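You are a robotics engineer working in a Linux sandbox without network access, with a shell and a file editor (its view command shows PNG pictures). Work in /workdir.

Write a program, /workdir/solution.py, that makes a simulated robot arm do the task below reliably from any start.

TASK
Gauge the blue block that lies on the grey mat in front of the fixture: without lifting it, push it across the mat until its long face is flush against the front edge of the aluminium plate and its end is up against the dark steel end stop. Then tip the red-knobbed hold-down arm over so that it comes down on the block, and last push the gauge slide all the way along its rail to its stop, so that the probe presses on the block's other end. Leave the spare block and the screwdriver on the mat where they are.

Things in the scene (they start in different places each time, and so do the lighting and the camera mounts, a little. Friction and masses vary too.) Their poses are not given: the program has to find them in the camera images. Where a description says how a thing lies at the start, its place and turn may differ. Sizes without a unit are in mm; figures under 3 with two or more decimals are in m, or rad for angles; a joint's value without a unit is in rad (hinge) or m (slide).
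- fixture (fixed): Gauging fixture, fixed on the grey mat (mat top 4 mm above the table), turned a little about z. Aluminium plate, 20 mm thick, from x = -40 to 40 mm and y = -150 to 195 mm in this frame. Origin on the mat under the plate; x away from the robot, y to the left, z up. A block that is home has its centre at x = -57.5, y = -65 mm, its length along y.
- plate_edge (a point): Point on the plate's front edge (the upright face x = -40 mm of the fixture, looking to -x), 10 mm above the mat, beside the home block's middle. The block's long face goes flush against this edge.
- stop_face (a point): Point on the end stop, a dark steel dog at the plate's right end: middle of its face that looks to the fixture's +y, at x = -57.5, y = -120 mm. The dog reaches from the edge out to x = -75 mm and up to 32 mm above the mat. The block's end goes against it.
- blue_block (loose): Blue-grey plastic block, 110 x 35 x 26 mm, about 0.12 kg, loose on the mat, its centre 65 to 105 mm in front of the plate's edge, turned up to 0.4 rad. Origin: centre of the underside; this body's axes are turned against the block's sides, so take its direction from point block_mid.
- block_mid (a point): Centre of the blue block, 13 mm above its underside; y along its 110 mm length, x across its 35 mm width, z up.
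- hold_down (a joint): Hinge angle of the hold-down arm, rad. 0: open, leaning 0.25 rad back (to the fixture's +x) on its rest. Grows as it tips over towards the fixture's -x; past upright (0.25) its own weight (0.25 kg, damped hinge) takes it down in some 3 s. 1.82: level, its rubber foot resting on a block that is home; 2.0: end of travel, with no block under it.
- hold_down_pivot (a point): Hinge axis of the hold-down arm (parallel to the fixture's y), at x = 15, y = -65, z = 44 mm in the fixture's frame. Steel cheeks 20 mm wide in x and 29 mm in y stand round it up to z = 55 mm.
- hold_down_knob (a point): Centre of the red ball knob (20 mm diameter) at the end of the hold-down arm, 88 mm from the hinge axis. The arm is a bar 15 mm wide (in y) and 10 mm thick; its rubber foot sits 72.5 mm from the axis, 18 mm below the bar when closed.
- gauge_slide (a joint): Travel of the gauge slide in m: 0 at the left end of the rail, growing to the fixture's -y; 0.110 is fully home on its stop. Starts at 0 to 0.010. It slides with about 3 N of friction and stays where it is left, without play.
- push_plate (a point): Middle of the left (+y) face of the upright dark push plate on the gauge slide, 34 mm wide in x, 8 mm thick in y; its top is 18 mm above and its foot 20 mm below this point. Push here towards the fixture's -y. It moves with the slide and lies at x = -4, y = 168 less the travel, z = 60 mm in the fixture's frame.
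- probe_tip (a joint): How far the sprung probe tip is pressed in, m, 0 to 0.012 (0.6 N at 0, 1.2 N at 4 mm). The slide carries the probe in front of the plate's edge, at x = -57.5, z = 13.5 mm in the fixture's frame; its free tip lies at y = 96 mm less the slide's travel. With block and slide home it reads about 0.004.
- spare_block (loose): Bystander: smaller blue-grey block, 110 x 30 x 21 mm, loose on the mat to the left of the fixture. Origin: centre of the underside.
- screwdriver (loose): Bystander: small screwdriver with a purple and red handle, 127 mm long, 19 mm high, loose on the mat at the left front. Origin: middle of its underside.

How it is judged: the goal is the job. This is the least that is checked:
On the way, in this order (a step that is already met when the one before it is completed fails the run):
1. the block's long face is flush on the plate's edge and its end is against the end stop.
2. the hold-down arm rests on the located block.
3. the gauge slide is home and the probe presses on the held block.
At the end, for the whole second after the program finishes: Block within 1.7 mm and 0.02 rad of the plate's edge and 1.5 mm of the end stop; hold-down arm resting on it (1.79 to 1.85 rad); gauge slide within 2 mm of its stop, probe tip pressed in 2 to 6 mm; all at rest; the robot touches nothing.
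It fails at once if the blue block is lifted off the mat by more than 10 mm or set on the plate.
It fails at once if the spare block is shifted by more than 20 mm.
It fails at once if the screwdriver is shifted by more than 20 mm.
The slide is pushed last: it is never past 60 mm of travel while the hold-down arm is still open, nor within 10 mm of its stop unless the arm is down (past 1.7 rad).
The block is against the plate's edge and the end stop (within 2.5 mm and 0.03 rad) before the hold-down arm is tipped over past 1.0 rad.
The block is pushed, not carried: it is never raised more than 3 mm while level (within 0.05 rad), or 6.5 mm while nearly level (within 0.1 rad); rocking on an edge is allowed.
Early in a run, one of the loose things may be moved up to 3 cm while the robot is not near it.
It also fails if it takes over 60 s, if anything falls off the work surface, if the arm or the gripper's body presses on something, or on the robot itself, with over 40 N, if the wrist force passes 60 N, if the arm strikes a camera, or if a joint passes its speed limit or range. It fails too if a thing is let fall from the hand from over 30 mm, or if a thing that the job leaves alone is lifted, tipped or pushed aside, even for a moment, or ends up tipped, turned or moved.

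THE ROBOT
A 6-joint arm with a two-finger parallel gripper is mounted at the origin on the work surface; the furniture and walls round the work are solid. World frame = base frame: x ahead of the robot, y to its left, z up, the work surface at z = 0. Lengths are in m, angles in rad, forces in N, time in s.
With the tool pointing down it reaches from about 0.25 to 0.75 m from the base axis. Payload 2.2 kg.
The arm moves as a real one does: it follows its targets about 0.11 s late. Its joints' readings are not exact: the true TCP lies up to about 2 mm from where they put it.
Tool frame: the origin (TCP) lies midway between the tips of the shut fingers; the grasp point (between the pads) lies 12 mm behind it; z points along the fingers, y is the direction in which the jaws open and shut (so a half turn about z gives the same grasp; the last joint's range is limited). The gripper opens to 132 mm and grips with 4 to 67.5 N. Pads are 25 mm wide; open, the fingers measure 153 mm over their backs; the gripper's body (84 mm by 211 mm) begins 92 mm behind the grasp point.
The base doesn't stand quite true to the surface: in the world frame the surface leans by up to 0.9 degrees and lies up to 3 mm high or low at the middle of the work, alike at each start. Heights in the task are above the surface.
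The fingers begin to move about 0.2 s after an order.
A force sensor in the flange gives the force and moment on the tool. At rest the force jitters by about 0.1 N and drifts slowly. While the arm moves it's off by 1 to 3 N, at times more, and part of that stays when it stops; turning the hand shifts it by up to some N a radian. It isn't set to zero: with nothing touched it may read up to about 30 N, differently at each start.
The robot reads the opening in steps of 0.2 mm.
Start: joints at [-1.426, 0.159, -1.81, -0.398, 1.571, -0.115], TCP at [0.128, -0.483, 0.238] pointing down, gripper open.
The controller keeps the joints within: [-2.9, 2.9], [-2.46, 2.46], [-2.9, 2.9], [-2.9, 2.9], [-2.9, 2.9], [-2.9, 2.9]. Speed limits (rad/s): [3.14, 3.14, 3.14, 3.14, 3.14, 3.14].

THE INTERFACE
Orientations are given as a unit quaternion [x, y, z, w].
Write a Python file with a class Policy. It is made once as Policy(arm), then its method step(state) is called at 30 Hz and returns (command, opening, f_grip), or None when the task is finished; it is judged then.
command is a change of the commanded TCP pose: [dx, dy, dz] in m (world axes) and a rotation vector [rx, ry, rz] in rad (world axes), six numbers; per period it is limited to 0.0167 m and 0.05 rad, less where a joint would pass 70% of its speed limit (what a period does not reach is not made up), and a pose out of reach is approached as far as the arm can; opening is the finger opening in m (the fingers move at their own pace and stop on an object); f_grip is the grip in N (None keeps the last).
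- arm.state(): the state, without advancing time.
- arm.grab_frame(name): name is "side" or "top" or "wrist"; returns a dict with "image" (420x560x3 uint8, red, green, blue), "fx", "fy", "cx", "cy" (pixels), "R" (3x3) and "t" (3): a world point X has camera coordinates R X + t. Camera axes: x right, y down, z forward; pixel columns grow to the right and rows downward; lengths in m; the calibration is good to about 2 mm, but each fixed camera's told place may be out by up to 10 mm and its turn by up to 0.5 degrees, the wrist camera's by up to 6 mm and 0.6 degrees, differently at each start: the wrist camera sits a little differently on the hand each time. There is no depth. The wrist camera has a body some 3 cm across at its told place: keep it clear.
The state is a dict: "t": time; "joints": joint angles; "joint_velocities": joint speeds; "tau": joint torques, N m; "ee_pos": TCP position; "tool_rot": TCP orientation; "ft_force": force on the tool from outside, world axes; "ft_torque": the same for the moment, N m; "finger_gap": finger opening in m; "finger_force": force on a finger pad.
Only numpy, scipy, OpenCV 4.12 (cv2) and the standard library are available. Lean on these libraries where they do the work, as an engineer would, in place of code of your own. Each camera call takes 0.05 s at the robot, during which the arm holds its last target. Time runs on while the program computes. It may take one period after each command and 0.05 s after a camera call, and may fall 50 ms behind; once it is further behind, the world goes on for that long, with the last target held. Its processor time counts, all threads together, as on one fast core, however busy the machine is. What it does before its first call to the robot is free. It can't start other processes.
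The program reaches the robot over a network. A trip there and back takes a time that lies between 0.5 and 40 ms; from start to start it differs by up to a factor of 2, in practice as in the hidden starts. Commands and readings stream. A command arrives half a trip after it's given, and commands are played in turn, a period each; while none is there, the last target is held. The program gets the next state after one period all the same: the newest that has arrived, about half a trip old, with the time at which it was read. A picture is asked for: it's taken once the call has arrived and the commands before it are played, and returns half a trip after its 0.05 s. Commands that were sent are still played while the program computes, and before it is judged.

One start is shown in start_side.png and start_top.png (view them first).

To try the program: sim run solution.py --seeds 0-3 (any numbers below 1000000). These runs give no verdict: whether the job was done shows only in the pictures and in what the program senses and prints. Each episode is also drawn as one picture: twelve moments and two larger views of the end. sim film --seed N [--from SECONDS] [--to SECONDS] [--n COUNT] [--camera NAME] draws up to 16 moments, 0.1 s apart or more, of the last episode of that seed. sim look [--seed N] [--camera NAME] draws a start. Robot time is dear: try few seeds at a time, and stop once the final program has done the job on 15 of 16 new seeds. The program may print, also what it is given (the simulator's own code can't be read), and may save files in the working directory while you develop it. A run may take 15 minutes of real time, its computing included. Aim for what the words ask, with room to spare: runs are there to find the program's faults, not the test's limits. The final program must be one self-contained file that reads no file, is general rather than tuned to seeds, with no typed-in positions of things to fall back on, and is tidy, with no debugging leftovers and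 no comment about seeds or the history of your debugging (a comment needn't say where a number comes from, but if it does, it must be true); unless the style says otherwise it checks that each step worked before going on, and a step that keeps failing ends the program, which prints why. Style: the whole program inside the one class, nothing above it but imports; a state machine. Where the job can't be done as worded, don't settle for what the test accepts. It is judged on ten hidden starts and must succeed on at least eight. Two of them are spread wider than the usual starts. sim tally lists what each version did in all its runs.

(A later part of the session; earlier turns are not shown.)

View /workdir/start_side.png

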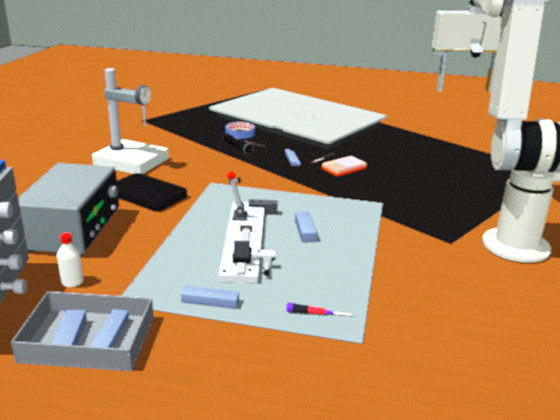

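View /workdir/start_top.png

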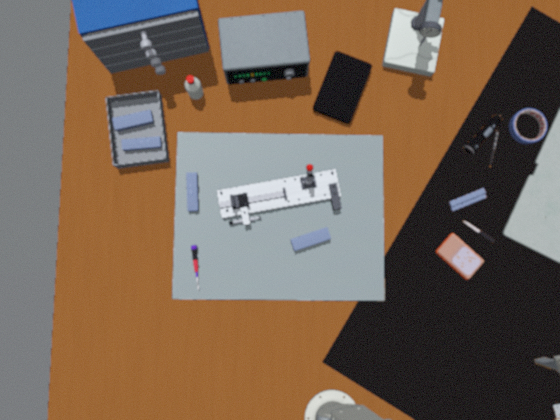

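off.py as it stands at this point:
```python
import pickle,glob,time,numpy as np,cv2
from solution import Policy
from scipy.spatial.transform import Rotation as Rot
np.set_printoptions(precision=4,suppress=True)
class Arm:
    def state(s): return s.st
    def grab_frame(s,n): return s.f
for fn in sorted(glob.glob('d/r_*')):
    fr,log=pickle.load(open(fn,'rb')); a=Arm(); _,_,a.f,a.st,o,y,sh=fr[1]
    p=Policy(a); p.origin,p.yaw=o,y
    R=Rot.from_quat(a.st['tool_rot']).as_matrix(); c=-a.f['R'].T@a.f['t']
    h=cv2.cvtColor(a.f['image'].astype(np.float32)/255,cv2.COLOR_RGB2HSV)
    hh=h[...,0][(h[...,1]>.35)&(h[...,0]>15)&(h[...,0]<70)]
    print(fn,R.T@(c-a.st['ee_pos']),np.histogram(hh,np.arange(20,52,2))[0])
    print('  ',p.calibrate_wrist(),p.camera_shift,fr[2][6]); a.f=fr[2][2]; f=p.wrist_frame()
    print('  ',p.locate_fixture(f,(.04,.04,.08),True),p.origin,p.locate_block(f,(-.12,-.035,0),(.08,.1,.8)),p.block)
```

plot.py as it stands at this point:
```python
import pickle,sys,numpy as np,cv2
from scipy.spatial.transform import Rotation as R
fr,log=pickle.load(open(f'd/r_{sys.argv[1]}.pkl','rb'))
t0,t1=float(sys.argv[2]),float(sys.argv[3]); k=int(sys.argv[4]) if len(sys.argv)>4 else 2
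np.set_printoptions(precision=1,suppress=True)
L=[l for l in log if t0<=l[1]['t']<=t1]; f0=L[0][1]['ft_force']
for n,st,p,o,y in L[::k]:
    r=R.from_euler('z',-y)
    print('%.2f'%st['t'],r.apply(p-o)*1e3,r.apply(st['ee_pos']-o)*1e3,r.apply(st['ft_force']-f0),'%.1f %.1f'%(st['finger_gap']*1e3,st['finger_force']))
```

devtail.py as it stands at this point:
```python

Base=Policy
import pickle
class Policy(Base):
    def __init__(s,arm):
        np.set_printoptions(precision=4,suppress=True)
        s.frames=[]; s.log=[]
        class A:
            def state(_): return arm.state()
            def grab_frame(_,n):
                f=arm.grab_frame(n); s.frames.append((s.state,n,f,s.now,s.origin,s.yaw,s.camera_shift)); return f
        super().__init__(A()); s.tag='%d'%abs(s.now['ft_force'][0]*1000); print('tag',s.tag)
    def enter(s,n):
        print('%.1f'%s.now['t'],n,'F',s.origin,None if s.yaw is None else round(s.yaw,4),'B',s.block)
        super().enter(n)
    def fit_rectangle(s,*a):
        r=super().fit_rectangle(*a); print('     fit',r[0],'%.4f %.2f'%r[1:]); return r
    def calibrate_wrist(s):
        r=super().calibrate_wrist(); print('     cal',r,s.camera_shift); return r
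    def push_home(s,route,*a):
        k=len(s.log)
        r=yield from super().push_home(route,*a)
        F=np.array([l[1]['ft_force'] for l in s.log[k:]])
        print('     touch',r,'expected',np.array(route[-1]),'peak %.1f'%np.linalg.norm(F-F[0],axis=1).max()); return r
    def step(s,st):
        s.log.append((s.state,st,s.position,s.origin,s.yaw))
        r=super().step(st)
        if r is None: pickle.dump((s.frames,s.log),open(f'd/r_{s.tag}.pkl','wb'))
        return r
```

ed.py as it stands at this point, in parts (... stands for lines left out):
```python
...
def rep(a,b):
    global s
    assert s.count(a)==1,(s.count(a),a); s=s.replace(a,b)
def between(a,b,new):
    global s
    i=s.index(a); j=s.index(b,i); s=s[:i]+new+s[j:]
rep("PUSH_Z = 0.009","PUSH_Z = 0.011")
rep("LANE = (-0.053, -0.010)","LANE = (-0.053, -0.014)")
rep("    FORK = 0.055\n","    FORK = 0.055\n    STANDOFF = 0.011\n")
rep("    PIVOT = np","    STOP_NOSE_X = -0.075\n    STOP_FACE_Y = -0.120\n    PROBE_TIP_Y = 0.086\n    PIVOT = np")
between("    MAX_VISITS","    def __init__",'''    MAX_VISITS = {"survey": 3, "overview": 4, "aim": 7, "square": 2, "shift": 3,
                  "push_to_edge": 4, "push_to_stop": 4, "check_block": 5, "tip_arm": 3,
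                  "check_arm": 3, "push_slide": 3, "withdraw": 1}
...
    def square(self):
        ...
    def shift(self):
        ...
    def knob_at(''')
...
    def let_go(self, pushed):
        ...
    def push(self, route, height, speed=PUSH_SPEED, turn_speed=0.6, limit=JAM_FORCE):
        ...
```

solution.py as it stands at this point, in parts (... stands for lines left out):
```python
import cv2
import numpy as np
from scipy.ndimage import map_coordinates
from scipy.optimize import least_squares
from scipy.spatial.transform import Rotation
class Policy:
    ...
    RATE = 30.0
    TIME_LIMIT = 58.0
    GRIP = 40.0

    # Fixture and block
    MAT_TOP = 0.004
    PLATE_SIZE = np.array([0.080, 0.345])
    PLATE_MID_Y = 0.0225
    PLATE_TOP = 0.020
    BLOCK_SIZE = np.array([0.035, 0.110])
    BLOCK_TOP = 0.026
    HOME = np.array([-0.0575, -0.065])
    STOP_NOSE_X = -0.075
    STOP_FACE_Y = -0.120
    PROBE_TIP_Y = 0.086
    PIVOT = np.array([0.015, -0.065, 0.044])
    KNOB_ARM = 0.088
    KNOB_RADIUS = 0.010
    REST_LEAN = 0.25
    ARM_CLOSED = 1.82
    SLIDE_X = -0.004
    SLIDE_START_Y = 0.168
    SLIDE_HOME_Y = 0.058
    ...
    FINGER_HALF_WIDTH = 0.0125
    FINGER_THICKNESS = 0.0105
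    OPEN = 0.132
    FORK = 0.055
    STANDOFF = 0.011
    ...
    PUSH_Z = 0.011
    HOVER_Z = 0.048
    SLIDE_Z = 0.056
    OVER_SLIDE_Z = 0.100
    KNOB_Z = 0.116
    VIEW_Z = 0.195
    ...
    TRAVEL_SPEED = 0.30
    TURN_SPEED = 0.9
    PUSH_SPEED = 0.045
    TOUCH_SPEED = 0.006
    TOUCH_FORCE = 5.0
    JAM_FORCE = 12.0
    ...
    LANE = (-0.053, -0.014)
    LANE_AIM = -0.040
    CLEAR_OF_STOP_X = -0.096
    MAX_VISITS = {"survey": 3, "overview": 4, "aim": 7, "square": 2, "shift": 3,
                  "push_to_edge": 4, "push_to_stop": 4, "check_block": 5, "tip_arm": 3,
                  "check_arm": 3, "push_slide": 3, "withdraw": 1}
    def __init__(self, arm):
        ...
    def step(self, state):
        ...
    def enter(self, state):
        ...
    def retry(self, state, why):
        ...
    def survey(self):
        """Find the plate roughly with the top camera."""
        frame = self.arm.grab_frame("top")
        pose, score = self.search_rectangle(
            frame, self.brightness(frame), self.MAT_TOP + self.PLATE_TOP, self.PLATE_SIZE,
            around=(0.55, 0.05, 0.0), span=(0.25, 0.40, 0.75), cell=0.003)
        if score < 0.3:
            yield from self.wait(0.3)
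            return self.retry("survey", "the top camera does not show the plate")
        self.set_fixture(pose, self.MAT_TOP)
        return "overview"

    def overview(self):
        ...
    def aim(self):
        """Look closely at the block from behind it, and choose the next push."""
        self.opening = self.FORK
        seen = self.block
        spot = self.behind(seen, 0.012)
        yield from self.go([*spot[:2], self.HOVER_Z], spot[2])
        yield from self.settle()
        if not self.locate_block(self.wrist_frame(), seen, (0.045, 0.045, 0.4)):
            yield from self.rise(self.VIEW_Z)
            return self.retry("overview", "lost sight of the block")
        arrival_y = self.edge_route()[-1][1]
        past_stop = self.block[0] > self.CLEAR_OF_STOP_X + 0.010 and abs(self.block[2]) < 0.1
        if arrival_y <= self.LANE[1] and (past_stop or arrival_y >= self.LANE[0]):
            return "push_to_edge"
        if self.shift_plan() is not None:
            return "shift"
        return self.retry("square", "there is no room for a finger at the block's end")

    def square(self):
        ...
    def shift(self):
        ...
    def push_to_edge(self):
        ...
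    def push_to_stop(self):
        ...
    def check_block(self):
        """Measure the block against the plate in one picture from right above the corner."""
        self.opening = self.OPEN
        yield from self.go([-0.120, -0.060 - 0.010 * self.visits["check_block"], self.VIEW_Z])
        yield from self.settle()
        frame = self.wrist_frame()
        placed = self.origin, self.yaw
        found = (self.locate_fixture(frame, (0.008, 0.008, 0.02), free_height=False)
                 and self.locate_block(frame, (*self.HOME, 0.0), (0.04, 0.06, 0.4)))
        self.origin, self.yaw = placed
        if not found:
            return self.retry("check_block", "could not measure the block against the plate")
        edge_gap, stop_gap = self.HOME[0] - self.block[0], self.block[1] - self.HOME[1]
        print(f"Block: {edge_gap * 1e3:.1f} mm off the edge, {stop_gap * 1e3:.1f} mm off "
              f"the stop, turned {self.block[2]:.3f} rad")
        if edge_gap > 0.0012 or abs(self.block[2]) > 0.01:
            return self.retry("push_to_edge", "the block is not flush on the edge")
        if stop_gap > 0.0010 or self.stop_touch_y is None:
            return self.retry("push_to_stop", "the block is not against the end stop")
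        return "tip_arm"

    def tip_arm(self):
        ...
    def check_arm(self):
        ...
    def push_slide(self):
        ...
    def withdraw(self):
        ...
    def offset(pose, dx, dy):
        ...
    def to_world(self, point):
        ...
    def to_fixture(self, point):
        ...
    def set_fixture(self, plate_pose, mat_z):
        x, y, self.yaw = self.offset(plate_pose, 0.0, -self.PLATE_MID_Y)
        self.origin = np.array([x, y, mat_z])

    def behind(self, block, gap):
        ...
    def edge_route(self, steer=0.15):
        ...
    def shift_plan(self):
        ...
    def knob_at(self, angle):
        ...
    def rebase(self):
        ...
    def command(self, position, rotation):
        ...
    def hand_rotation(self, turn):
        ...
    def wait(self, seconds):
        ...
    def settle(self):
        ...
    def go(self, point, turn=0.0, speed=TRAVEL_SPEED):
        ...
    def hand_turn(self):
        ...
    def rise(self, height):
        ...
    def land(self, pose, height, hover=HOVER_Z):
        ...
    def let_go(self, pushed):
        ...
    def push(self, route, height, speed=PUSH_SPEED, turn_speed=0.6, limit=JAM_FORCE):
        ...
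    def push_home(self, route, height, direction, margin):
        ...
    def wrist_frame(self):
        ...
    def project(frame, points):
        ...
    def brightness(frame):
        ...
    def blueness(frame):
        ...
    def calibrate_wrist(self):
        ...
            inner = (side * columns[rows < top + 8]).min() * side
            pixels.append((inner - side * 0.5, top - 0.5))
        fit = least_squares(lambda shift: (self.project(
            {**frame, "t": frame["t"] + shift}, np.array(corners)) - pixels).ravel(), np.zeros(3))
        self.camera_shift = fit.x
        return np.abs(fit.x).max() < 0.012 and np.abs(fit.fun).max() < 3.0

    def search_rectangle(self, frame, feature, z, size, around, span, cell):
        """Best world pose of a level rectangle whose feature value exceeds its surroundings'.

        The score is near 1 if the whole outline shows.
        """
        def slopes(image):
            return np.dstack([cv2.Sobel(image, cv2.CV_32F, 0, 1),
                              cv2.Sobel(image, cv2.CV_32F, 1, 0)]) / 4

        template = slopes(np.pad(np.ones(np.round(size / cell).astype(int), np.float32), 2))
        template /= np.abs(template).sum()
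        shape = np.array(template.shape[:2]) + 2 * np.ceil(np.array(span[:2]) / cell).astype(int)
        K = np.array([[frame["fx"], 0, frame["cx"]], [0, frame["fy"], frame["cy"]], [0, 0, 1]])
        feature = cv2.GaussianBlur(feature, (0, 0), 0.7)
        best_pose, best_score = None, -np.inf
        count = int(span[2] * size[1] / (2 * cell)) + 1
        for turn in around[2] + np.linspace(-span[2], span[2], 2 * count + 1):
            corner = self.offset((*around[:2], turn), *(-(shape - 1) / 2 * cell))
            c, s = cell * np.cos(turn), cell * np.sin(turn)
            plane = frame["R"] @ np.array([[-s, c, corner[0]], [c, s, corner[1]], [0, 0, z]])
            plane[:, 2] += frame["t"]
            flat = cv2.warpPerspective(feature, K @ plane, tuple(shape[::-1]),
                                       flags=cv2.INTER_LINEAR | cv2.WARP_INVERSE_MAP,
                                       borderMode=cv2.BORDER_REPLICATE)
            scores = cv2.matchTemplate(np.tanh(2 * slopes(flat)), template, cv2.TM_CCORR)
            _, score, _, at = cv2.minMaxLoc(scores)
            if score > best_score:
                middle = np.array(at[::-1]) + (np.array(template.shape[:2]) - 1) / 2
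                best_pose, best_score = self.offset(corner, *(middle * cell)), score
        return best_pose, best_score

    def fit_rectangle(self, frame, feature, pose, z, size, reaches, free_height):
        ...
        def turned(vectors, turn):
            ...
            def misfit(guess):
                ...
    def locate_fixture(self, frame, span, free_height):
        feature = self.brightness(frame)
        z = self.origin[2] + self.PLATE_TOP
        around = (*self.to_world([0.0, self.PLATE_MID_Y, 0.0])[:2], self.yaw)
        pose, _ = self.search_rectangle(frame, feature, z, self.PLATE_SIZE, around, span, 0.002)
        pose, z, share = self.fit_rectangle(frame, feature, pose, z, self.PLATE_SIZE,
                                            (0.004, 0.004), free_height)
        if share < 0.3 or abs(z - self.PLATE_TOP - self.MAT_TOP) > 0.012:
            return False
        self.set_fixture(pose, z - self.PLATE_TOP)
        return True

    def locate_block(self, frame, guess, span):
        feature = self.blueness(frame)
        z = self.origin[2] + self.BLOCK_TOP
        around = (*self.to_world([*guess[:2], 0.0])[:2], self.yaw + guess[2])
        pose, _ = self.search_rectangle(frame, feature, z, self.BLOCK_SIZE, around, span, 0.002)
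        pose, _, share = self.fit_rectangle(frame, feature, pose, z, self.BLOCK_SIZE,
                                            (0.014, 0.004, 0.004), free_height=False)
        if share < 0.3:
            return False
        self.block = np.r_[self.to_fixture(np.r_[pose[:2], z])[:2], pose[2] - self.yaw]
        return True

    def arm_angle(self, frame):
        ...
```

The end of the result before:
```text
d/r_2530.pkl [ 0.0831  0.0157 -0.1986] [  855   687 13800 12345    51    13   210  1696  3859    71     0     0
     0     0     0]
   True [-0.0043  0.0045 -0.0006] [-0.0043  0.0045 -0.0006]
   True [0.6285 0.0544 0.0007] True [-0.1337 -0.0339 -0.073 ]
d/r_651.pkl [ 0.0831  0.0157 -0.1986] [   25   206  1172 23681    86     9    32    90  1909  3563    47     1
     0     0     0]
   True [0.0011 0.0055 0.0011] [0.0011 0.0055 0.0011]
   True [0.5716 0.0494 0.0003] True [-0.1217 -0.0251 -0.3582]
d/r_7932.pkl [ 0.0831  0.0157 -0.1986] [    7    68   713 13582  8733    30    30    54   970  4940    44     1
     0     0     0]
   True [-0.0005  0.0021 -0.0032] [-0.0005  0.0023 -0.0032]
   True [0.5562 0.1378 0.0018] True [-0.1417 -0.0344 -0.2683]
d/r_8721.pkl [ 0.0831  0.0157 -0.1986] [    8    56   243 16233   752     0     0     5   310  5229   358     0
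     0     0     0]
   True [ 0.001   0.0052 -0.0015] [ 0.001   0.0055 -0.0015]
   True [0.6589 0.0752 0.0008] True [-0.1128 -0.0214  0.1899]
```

```bash
cd /workdir; cat > stress.py <<'E'

Dev=Policy
class Policy(Dev):
    messed=False
    def aim(s):
        r=yield from super().aim()
        if s.messed: return r
        s.messed=True
        s.LANE_AIM={'8721':-0.068,'2530':-0.095,'651':0.025,'7932':-0.09}[s.tag]
        yield from s.shift()
        del s.LANE_AIM
        yield from s.rise(s.VIEW_Z)
        return 'overview'
E
cat solution.py devtail.py stress.py > dev.py; sim run dev.py --seeds 0-3 | grep -v "fit\|cal "
```

```text
seed 0: stopped at 3.30 s: the program stopped with an error, or used up its computing time (3.3 s, 0.42 s of it while the program computed)
  peaks (forces smoothed over 0.04 s; joint_speed as a share of its limit): {'wrist_N': 1.08, 'joint_speed': 0.37}
  printed:
    Traceback (most recent call last):
      File "/workdir/dev.py", line 635, in step
        r=super().step(st)
      File "/workdir/dev.py", line 96, in step
        return next(self.action), self.opening, self.GRIP
               ~~~~^^^^^^^^^^^^^
      File "/workdir/dev.py", line 140, in overview
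        if not self.locate_block(frame, (-0.120, -0.035, 0.0), (0.08, 0.10, 0.8)):
               ~~~~~~~~~~~~~~~~~^^^^^^^^^^^^^^^^^^^^^^^^^^^^^^^^^^^^^^^^^^^^^^^^^
      File "/workdir/dev.py", line 590, in locate_block
                                            (0.014, 0.004, 0.004), free_height=False)
                                            ^^^^^^^^^^^^^^^^^^^^^^^^^^^^^^^^^^^^^^^^^
    0.0 survey F None None B None
    tag 8721
    0.0 overview F [0.6613 0.0714 0.004 ] -0.1193 B None
seed 1: stopped at 3.14 s: the program stopped with an error, or used up its computing time (3.14 s, 0.42 s of it while the program computed)
  peaks (forces smoothed over 0.04 s; joint_speed as a share of its limit): {'wrist_N': 1.09, 'joint_speed': 0.37}
  printed:
    Traceback (most recent call last):
      File "/workdir/dev.py", line 635, in step
        r=super().step(st)
      File "/workdir/dev.py", line 96, in step
        return next(self.action), self.opening, self.GRIP
               ~~~~^^^^^^^^^^^^^
      File "/workdir/dev.py", line 140, in overview
        if not self.locate_block(frame, (-0.120, -0.035, 0.0), (0.08, 0.10, 0.8)):
               ~~~~~~~~~~~~~~~~~^^^^^^^^^^^^^^^^^^^^^^^^^^^^^^^^^^^^^^^^^^^^^^^^^
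      File "/workdir/dev.py", line 590, in locate_block
                                            (0.014, 0.004, 0.004), free_height=False)
                                            ^^^^^^^^^^^^^^^^^^^^^^^^^^^^^^^^^^^^^^^^^
    0.0 survey F None None B None
    tag 2530
    0.0 overview F [0.6177 0.0643 0.004 ] 0.2727 B None
seed 2: stopped at 3.17 s: the program stopped with an error, or used up its computing time (3.17 s, 0.47 s of it while the program computed)
  peaks (forces smoothed over 0.04 s; joint_speed as a share of its limit): {'wrist_N': 1.1, 'joint_speed': 0.39}
  printed:
    Traceback (most recent call last):
      File "/workdir/dev.py", line 635, in step
        r=super().step(st)
      File "/workdir/dev.py", line 96, in step
        return next(self.action), self.opening, self.GRIP
               ~~~~^^^^^^^^^^^^^
      File "/workdir/dev.py", line 140, in overview
        if not self.locate_block(frame, (-0.120, -0.035, 0.0), (0.08, 0.10, 0.8)):
               ~~~~~~~~~~~~~~~~~^^^^^^^^^^^^^^^^^^^^^^^^^^^^^^^^^^^^^^^^^^^^^^^^^
      File "/workdir/dev.py", line 590, in locate_block
                                            (0.014, 0.004, 0.004), free_height=False)
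                                            ^^^^^^^^^^^^^^^^^^^^^^^^^^^^^^^^^^^^^^^^^
    0.0 survey F None None B None
    tag 651
    0.0 overview F [0.5773 0.0522 0.004 ] -0.0852 B None
seed 3: stopped at 3.16 s: the program stopped with an error, or used up its computing time (3.16 s, 0.38 s of it while the program computed)
  peaks (forces smoothed over 0.04 s; joint_speed as a share of its limit): {'wrist_N': 1.09, 'joint_speed': 0.42}
  printed:
    Traceback (most recent call last):
      File "/workdir/dev.py", line 635, in step
        r=super().step(st)
      File "/workdir/dev.py", line 96, in step
        return next(self.action), self.opening, self.GRIP
               ~~~~^^^^^^^^^^^^^
      File "/workdir/dev.py", line 140, in overview
        if not self.locate_block(frame, (-0.120, -0.035, 0.0), (0.08, 0.10, 0.8)):
               ~~~~~~~~~~~~~~~~~^^^^^^^^^^^^^^^^^^^^^^^^^^^^^^^^^^^^^^^^^^^^^^^^^
      File "/workdir/dev.py", line 590, in locate_block
                                            (0.014, 0.004, 0.004), free_height=False)
                                            ^^^^^^^^^^^^^^^^^^^^^^^^^^^^^^^^^^^^^^^^^
    0.0 survey F None None B None
    tag 7932
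    0.0 overview F [0.5549 0.1249 0.004 ] 0.1364 B None
seed 0 drawn, picture: /workdir/pics/film_16_0.png
seed 1 drawn, picture: /workdir/pics/film_16_1.png
seed 2 drawn, picture: /workdir/pics/film_16_2.png
seed 3 drawn, picture: /workdir/pics/film_16_3.png
4 run
```

```bash
cd /workdir; sed -i 's/def fit_rectangle(s,\*a)/def fit_rectangle(s,*a,**k)/; s/super().fit_rectangle(\*a)/super().fit_rectangle(*a,**k)/' devtail.py; wc -l solution.py; cat solution.py devtail.py stress.py > dev.py; sim run dev.py --seeds 0-3 | grep -v " fit \[\|cal "
```

```text
608 solution.py
seed 0: ran (40.73 s, 0.57 s of it while the program computed)
  peaks (forces smoothed over 0.04 s; joint_speed as a share of its limit): {'wrist_N': 11.63, 'joint_speed': 0.37}
  printed:
    0.0 survey F None None B None
    tag 8721
    0.0 overview F [0.6613 0.0714 0.004 ] -0.1193 B None
    3.2 aim F [0.659  0.0753 0.0007] -0.1081 B [-0.1128 -0.0215  0.1898]
    9.1 overview F [0.659  0.0753 0.0007] -0.1081 B [-0.104  -0.0691  0.189 ]
    9.9 aim F [0.659  0.075  0.0006] -0.1067 B [-0.1024 -0.0669  0.1928]
    11.3 shift F [0.659  0.075  0.0006] -0.1067 B [-0.103  -0.0675  0.1937]
    14.5 aim F [0.659  0.075  0.0006] -0.1067 B [-0.1083 -0.0407  0.1937]
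    15.5 push_to_edge F [0.659  0.075  0.0006] -0.1067 B [-0.1076 -0.0413  0.1967]
         touch [-0.089  -0.0399  0.0118] expected [-0.0875 -0.0402  0.    ] peak 12.3
    19.6 push_to_stop F [0.659  0.075  0.0006] -0.1067 B [-0.0578 -0.0388  0.0029]
         touch [-0.0588 -0.0021  0.0121] expected [-0.0588  0.0005  0.    ] peak 7.1
    24.3 check_block F [0.659  0.075  0.0006] -0.1067 B [-0.0578 -0.0388  0.0029]
    Block: 0.6 mm off the edge, -0.5 mm off the stop, turned 0.001 rad
    25.6 tip_arm F [0.659  0.075  0.0006] -0.1067 B [-0.0581 -0.0655  0.0007]
    28.9 check_arm F [0.659  0.075  0.0006] -0.1067 B [-0.0581 -0.0655  0.0007]
    Hold-down arm: 1.78 rad
    32.0 push_slide F [0.659  0.075  0.0006] -0.1067 B [-0.0581 -0.0655  0.0007]
         touch [-0.0039  0.0657  0.057 ] expected [-0.004   0.0659  0.    ] peak 10.1
    Slide: stopped -0.2 mm from the expected place
    38.4 withdraw F [0.659  0.075  0.0006] -0.1067 B [-0.0581 -0.0655  0.0007]
    Done: block home, hold-down on it, slide on its stop.
    39.4 done F [0.659  0.075  0.0006] -0.1067 B [-0.0581 -0.0655  0.0007]
seed 1: ran (47.64 s, 0.57 s of it while the program computed)
  peaks (forces smoothed over 0.04 s; joint_speed as a share of its limit): {'wrist_N': 10.68, 'joint_speed': 0.37}
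  printed:
    0.0 survey F None None B None
    tag 2530
    0.0 overview F [0.6177 0.0643 0.004 ] 0.2727 B None
    3.0 aim F [0.6287 0.0545 0.0006] 0.2867 B [-0.1338 -0.034  -0.0736]
    9.3 overview F [0.6287 0.0545 0.0006] 0.2867 B [-0.1382 -0.0948 -0.0728]
    10.1 aim F [ 0.6193  0.0837 -0.0027] 0.2847 B [-0.1376 -0.1262 -0.0658]
    11.6 shift F [ 0.6193  0.0837 -0.0027] 0.2847 B [-0.1373 -0.1234 -0.0673]
    16.1 aim F [ 0.6193  0.0837 -0.0027] 0.2847 B [-0.1317 -0.0399 -0.0673]
    17.1 push_to_edge F [ 0.6193  0.0837 -0.0027] 0.2847 B [-0.1298 -0.0391 -0.0636]
         touch [-0.0889 -0.0405  0.0118] expected [-0.0875 -0.04    0.    ] peak 12.3
    21.8 push_to_stop F [ 0.6193  0.0837 -0.0027] 0.2847 B [-0.0586 -0.0422  0.0018]
         touch None expected [-0.0596  0.0005  0.    ] peak 1.4
    27.7 check_block F [ 0.6193  0.0837 -0.0027] 0.2847 B [-0.0586 -0.0422  0.0018]
    Block: 0.8 mm off the edge, -12.3 mm off the stop, turned 0.001 rad
    28.9 s: the block is not against the end stop
    28.9 push_to_stop F [ 0.6193  0.0837 -0.0027] 0.2847 B [-0.0583 -0.0773  0.0014]
         touch None expected [-0.0593  0.0005  0.    ] peak 1.2
    33.4 check_block F [ 0.6193  0.0837 -0.0027] 0.2847 B [-0.0583 -0.0773  0.0014]
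    Block: 0.9 mm off the edge, -12.3 mm off the stop, turned 0.002 rad
    34.7 s: the block is not against the end stop
    34.7 push_to_stop F [ 0.6193  0.0837 -0.0027] 0.2847 B [-0.0584 -0.0773  0.0018]
         touch None expected [-0.0594  0.0005  0.    ] peak 1.4
    39.2 check_block F [ 0.6193  0.0837 -0.0027] 0.2847 B [-0.0584 -0.0773  0.0018]
    Block: 0.9 mm off the edge, -12.1 mm off the stop, turned 0.001 rad
    40.4 s: the block is not against the end stop
    40.4 push_to_stop F [ 0.6193  0.0837 -0.0027] 0.2847 B [-0.0584 -0.0771  0.0009]
         touch None expected [-0.0594  0.0005  0.    ] peak 1.1
    45.0 check_block F [ 0.6193  0.0837 -0.0027] 0.2847 B [-0.0584 -0.0771  0.0009]
    Block: 0.9 mm off the edge, -12.1 mm off the stop, turned 0.001 rad
    46.3 s: the block is not against the end stop
    46.3 push_to_stop F [ 0.6193  0.0837 -0.0027] 0.2847 B [-0.0584 -0.0771  0.0011]
    Stopped: 'push_to_stop' keeps failing. Last trouble: the block is not against the end stop.
seed 2: ran (44.99 s, 0.62 s of it while the program computed)
  peaks (forces smoothed over 0.04 s; joint_speed as a share of its limit): {'wrist_N': 10.9, 'joint_speed': 0.39}
  printed:
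    0.0 survey F None None B None
    tag 651
    0.0 overview F [0.5773 0.0522 0.004 ] -0.0852 B None
    3.0 aim F [0.5721 0.0493 0.0002] -0.0842 B [-0.1221 -0.0255 -0.3543]
    9.2 overview F [0.5721 0.0493 0.0002] -0.0842 B [-0.1018  0.0288 -0.3559]
    10.1 aim F [0.5712 0.0493 0.0001] -0.081 B [-0.101   0.0279 -0.3632]
    11.6 s: there is no room for a finger at the block's end
    11.6 square F [0.5712 0.0493 0.0001] -0.081 B [-0.1013  0.0278 -0.3639]
    14.8 aim F [0.5712 0.0493 0.0001] -0.081 B [-0.1013  0.0278 -0.    ]
    15.3 shift F [0.5712 0.0493 0.0001] -0.081 B [-0.0943  0.025  -0.1636]
    19.4 aim F [0.5712 0.0493 0.0001] -0.081 B [-0.105  -0.04   -0.1636]
    20.4 push_to_edge F [0.5712 0.0493 0.0001] -0.081 B [-0.103  -0.0401 -0.1663]
         touch [-0.0886 -0.0414  0.0118] expected [-0.0875 -0.0406  0.    ] peak 10.9
    24.6 push_to_stop F [0.5712 0.0493 0.0001] -0.081 B [-0.0579 -0.0409 -0.0026]
         touch [-0.059   0.0008  0.0119] expected [-0.0589  0.0005  0.    ] peak 7.1
    28.6 check_block F [0.5712 0.0493 0.0001] -0.081 B [-0.0579 -0.0409 -0.0026]
    Block: 1.0 mm off the edge, 0.4 mm off the stop, turned -0.005 rad
    29.9 tip_arm F [0.5712 0.0493 0.0001] -0.081 B [-0.0585 -0.0646 -0.0045]
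    33.2 check_arm F [0.5712 0.0493 0.0001] -0.081 B [-0.0585 -0.0646 -0.0045]
    Hold-down arm: 1.79 rad
    36.4 push_slide F [0.5712 0.0493 0.0001] -0.081 B [-0.0585 -0.0646 -0.0045]
         touch [-0.0039  0.069   0.0569] expected [-0.004   0.0688  0.    ] peak 11.9
    Slide: stopped 0.2 mm from the expected place
    42.7 withdraw F [0.5712 0.0493 0.0001] -0.081 B [-0.0585 -0.0646 -0.0045]
    Done: block home, hold-down on it, slide on its stop.
    43.7 done F [0.5712 0.0493 0.0001] -0.081 B [-0.0585 -0.0646 -0.0045]
seed 3: ran (41.91 s, 0.54 s of it while the program computed)
  peaks (forces smoothed over 0.04 s; joint_speed as a share of its limit): {'wrist_N': 11.87, 'joint_speed': 0.42}
  printed:
    0.0 survey F None None B None
    tag 7932
    0.0 overview F [0.5549 0.1249 0.004 ] 0.1364 B None
    3.0 aim F [0.5562 0.1379 0.0017] 0.1261 B [-0.1417 -0.0345 -0.268 ]
    9.1 overview F [0.5562 0.1379 0.0017] 0.1261 B [-0.1556 -0.0878 -0.2679]
    9.9 aim F [0.5559 0.1381 0.0019] 0.1248 B [-0.1451 -0.057  -0.2618]
    11.4 shift F [0.5559 0.1381 0.0019] 0.1248 B [-0.1528 -0.0879 -0.2629]
    15.2 aim F [0.5559 0.1381 0.0019] 0.1248 B [-0.1393 -0.0379 -0.2629]
    16.2 push_to_edge F [0.5559 0.1381 0.0019] 0.1248 B [-0.1402 -0.0387 -0.2593]
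         touch [-0.0882 -0.0405  0.0118] expected [-0.0875 -0.04    0.    ] peak 12.8
    21.2 push_to_stop F [0.5559 0.1381 0.0019] 0.1248 B [-0.0569 -0.0414  0.006 ]
         touch [-0.058  -0.0018  0.0119] expected [-0.0579  0.0005  0.    ] peak 5.8
    25.6 check_block F [0.5559 0.1381 0.0019] 0.1248 B [-0.0569 -0.0414  0.006 ]
    Block: 0.4 mm off the edge, -0.8 mm off the stop, turned 0.003 rad
    26.9 tip_arm F [0.5559 0.1381 0.0019] 0.1248 B [-0.0579 -0.0658  0.0032]
    30.1 check_arm F [0.5559 0.1381 0.0019] 0.1248 B [-0.0579 -0.0658  0.0032]
    Hold-down arm: 1.79 rad
    33.3 push_slide F [0.5559 0.1381 0.0019] 0.1248 B [-0.0579 -0.0658  0.0032]
         touch [-0.0039  0.0663  0.057 ] expected [-0.004   0.0662  0.    ] peak 12.0
    Slide: stopped 0.1 mm from the expected place
    39.6 withdraw F [0.5559 0.1381 0.0019] 0.1248 B [-0.0579 -0.0658  0.0032]
    Done: block home, hold-down on it, slide on its stop.
    40.6 done F [0.5559 0.1381 0.0019] 0.1248 B [-0.0579 -0.0658  0.0032]
seed 0 drawn, picture: /workdir/pics/film_20_0.png
seed 1 drawn, picture: /workdir/pics/film_20_1.png
seed 2 drawn, picture: /workdir/pics/film_20_2.png
seed 3 drawn, picture: /workdir/pics/film_20_3.png
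4 run
```

```bash
cd /workdir; cat > v.py <<'E'
import pickle,cv2,numpy as np
from solution import Policy
o=[]
for t in ['2530','7932']:
  fr,log=pickle.load(open(f'd/r_{t}.pkl','rb'))
  ov=[x for x in fr if x[0]=='overview']
  o.append(np.hstack([cv2.resize(x[2]['image'][...,::-1],None,fx=1.6,fy=1.6,interpolation=cv2.INTER_CUBIC) for x in (ov[1],ov[3])]))
cv2.imwrite('m.png',np.vstack(o))
fr,log=pickle.load(open(f'd/r_2530.pkl','rb'))
x=[x for x in fr if x[0]=='overview'][3][2]['image']; print(x[66,20:70:2,0],x[66,390:460:2,0],x[45:70,200,0],x[135:165,200,0],sep='\n')
E
python v.py; mkdir -p keep; cp d/r_* keep/
```

View /workdir/m.png

```text
[129 130 129 130 130 130 130 130 131 131 131 131 131 131 131 131 131 131
 132 132 132 132 132 132 133]
[140 140 141 140 140 140 140 140 140 140 139 140 139 139 139 139 139 139
 138 139 139 139 138 138 138 138 138 138 138 137 138 137 137 137 137]
[138 137 137 138 138 138 138 138 138 138 138 139 139 139 139 139 139 139
 140 139 140 140 140 140 140]
[184 185 186 185 183 179 178 181 182 182 182 183 183 182 181 182 183 181
 181 181 181 181 180 183 172 150 141 141 141 141]
```

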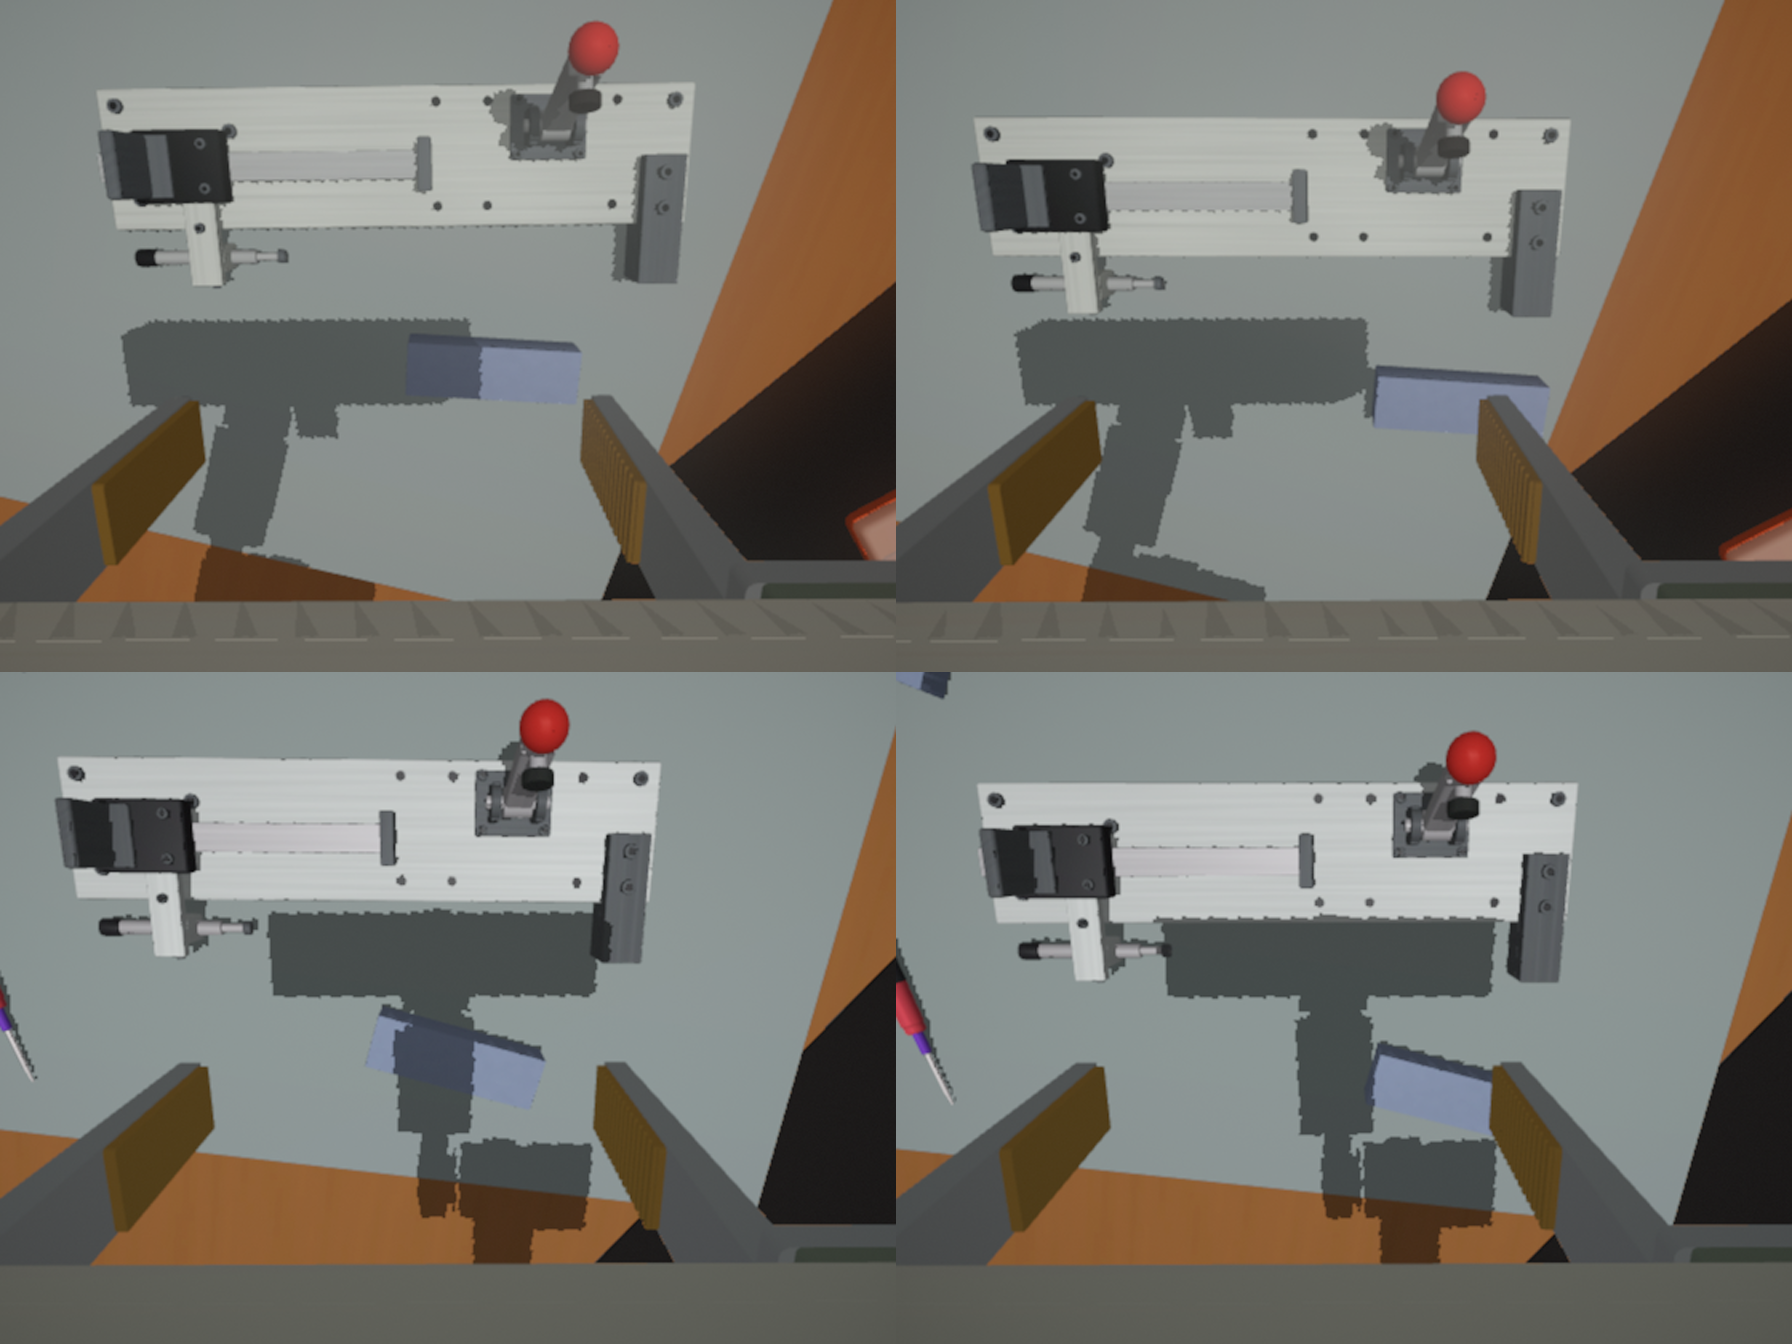

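```bash
cd /workdir; cat > ed3.py <<'E'
exec(open('ed.py').read().split('rep("PUSH_Z')[0])
rep("    PLATE_MID_Y","    PLATE_NOTCH = (0.050, 0.030)  # the front right corner that the end stop covers\n    PLATE_MID_Y")
rep("span=(0.25, 0.40, 0.75), cell=0.003)","span=(0.25, 0.40, 0.75), cell=0.003,\n            notch=self.PLATE_NOTCH)")
rep("around, span, cell):","around, span, cell=0.002, notch=(0, 0)):")
rep("        template = slopes(np.pad(np.ones(np.round(size / cell).astype(int), np.float32), 2))\n",
"""        face = np.ones(np.round(size / cell).astype(int), np.float32)
        face[:round(notch[0] / cell), :round(notch[1] / cell)] = 0
        template = slopes(np.pad(face, 2))
""")
rep("self.PLATE_SIZE, around, span, 0.002)","self.PLATE_SIZE, around, span,\n                                        notch=self.PLATE_NOTCH)")
rep("self.BLOCK_SIZE, around, span, 0.002)","self.BLOCK_SIZE, around, span)")
rep('''        if not self.locate_block(frame, (-0.120''','''        if not self.arm_angle(frame) < self.REST_LEAN:
            return self.retry("overview", "the knob is not where the plate's pose puts it")
        if not self.locate_block(frame, (-0.120''')
rep("(0.045, 0.045, 0.4)","(0.045, 0.07, 0.4)")
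rep('''        yield from self.go([-0.120, -0.060 - 0.010 * self.visits["check_block"], self.VIEW_Z])
''','''        # Each new look is from a slightly different place, which moves the hand's shadow.
        aside = (0.007, 0.0, -0.007)[self.visits["check_block"] % 3]
        yield from self.go([-0.120 + aside, -0.070 + aside, self.VIEW_Z])
''')
open('solution.py','w').write(s)
E
python ed3.py; cat > off.py <<'E'
import pickle,glob,time,numpy as np,cv2,sys
import solution
from solution import Policy
np.set_printoptions(precision=4,suppress=True,linewidth=160)
class Arm:
    def state(s): return s.st
    def grab_frame(s,n): return s.f
ls=solution.least_squares; last={}
def L(f,*a,**k):
    r=ls(f,*a,**k); last['r']=r; last['v']=dict(zip(f.__code__.co_freevars,[c.cell_contents for c in f.__closure__])); return r
solution.least_squares=L
def sides():
    v=last['v']; idx=np.nonzero(v['good'])[0]//40; r=last['r'].fun[:-1]
    return ' '.join('%d:%+.2f'%((idx==i).sum(),np.median(r[idx==i]) if (idx==i).any() else 0) for i in range(4))
for fn in sorted(glob.glob(sys.argv[1]+'/r_*')):
    fr,log=pickle.load(open(fn,'rb')); a=Arm(); a.st=fr[0][3]; a.f=fr[0][2]
    p=Policy(a); list(p.survey()); print(fn,p.origin,p.yaw); top=p.origin,p.yaw
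    for s,n,f,st,o,y,sh in [x for x in fr if x[0]=='overview'][1::2]:
        p.origin,p.yaw=top; a.f=f; p.camera_shift=sh; f=p.wrist_frame()
        print('  ov',p.locate_fixture(f,(.04,.04,.08),True),p.origin,'%.4f'%p.yaw,sides(),p.arm_angle(f))
    good=p.origin,p.yaw
    for s,n,f,st,o,y,sh in [x for x in fr if x[0]=='check_block'][:1]:
        a.f=f; f=p.wrist_frame()
        print('  ck',p.locate_fixture(f,(.008,.008,.02),False),sides(),'|',p.locate_block(f,(*p.HOME,0),(.04,.06,.4)),sides(),p.block-[*p.HOME,0])
E
python off.py keep
```

```text
keep/r_2530.pkl [0.6177 0.0643 0.004 ] 0.2727272727272727
  ov True [0.6287 0.0545 0.0006] 0.2867 34:-0.70 37:-0.29 18:+0.05 19:+0.08 0.0
  ov True [0.6281 0.0543 0.0002] 0.2861 34:-0.43 37:-0.17 18:+0.04 20:+0.06 0.0
  ck True 36:-0.44 35:-0.27 10:+0.66 20:+0.11 | True 40:+0.08 40:+0.06 40:+0.30 40:+0.24 [-0.0005  0.0193 -0.0005]
keep/r_651.pkl [0.5773 0.0522 0.004 ] -0.08522727272727282
  ov True [0.5721 0.0493 0.0002] -0.0842 35:-0.83 36:-0.23 31:+0.04 24:+0.06 0.0
  ov True [0.5718 0.0493 0.    ] -0.0830 35:-0.93 37:-0.29 31:+0.07 23:+0.05 0.0
  ck True 33:-0.33 33:-0.36 0:+0.00 33:-0.05 | True 40:+0.23 40:+0.23 40:+0.88 40:+0.23 [-0.001  -0.0003 -0.0036]
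keep/r_7932.pkl [0.5545 0.1278 0.004 ] 0.13636363636363624
  ov True [0.5562 0.1379 0.0017] 0.1261 38:-0.38 37:-0.56 19:+0.08 19:+0.13 0.0
  ov True [0.5559 0.1381 0.0019] 0.1248 39:-0.14 36:-2.62 18:+0.07 19:+0.07 0.0
  ck True 35:-0.24 35:-0.36 0:+0.00 20:-0.02 | True 40:+0.25 40:+0.51 40:+0.27 40:+0.55 [-0.0004 -0.0008  0.0032]
keep/r_8721.pkl [0.6613 0.0714 0.004 ] -0.11931818181818188
  ov True [0.6589 0.0753 0.0007] -0.1082 37:-0.44 37:-0.50 31:+0.06 20:+0.07 0.0
  ov True [0.659  0.075  0.0006] -0.1066 37:-0.40 37:-0.44 31:+0.03 20:+0.08 0.0
  ck True 34:-0.42 35:-0.30 0:+0.00 20:-0.04 | True 40:+0.14 40:+0.17 40:+0.28 40:+0.59 [-0.0006 -0.0005  0.0007]
```

```bash
cd /workdir; python -c "
import pickle,cv2,numpy as np
o=[]
for t in ['651','8721','7932']:
  fr,log=pickle.load(open(f'keep/r_{t}.pkl','rb'))
  o+=[cv2.resize(f['image'][105:165,190:350,::-1],None,fx=8,fy=8,interpolation=cv2.INTER_NEAREST) for s,n,f,*_ in fr if s=='check_block']
cv2.imwrite('m.png',np.vstack(o))
"; python plot.py 651 25.3 28.4 4
```

View /workdir/m.png

```text
25.31 [-60.9  35.6  47.5] [-61.2  31.1  51.3] [0. 0. 0.] 0.4 0.0
25.44 [-60.9  35.6  37.5] [-60.9  35.1  48.1] [-1.3 -1.   1.3] 0.4 0.0
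25.57 [-60.9  35.6  21.5] [-58.1  35.6  38.8] [-0.2 -1.4  2.6] 0.4 0.0
25.71 [-60.9  35.6  11.5] [-58.4  35.6  22.9] [-0.8 -1.1  1.4] 0.4 0.0
25.84 [-60.9  35.6  11. ] [-60.   35.3  12.9] [-0.6 -0.8  0.3] 0.4 0.0
25.98 [-60.6  31.3  11. ] [-60.2  35.3  12.1] [-0.3 -1.4  1.5] 0.4 0.0
26.11 [-60.3  25.6  11. ] [-61.2  33.4  11.3] [-0.6 -1.1  1.3] 0.4 0.0
26.24 [-59.9  19.8  11. ] [-61.2  26.9  10.5] [-0.8 -0.7  0.8] 0.4 0.0
26.38 [-59.5  14.1  11. ] [-60.8  19.9   9.9] [-0.9 -0.3  1.3] 0.4 0.2
26.51 [-59.1   8.4  11. ] [-60.5  13.3   9.8] [-0.9 -0.4  0.4] 0.4 0.1
26.64 [-58.9   5.5  11. ] [-59.4   7.3  10.9] [-0.3 -1.2  0.8] 0.4 0.1
26.77 [-58.9   5.1  11. ] [-59.    4.8  11.5] [-0.7 -0.8  0.8] 0.4 0.1
26.91 [-58.9   4.3  11. ] [-58.8   4.5  11.8] [-0.8 -0.7  1.2] 0.4 0.1
27.04 [-58.9   3.5  11. ] [-58.8   3.8  11.8] [-0.9 -0.6  0.6] 0.4 0.1
27.18 [-58.9   2.7  11. ] [-58.8   3.1  11.9] [-0.7 -0.6  0.6] 0.4 0.1
27.31 [-58.9   1.9  11. ] [-58.8   2.2  11.9] [-0.8 -0.4  1. ] 0.4 0.1
27.44 [-58.9   1.2  11. ] [-58.8   1.4  11.9] [-1.  -0.8  0.5] 0.4 0.1
27.57 [-58.9   0.4  11. ] [-58.9   0.8  11.9] [-1.   1.4  0.8] 0.4 1.4
27.71 [-58.9  -0.4  11. ] [-59.    0.8  11.9] [-1.1  4.9  0.9] 0.4 2.8
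27.84 [-58.9   3.6  11. ] [-59.    0.8  11.9] [-1.1  5.7  0.4] 0.4 3.1
27.98 [-58.9   7.6  11. ] [-59.    0.8  11.9] [-0.   1.2  0.6] 0.4 0.9
28.11 [-58.9  11.6  11. ] [-59.6   3.4  11.9] [-0.8 -1.2  1.4] 0.4 0.0
28.24 [-58.9  11.6  11.5] [-58.7   8.2  12.9] [-0.5 -1.   1.2] 0.4 0.0
28.38 [-58.9  11.6  22.9] [-59.6   9.9  12.9] [-0.  -1.   0.3] 0.4 0.0
```

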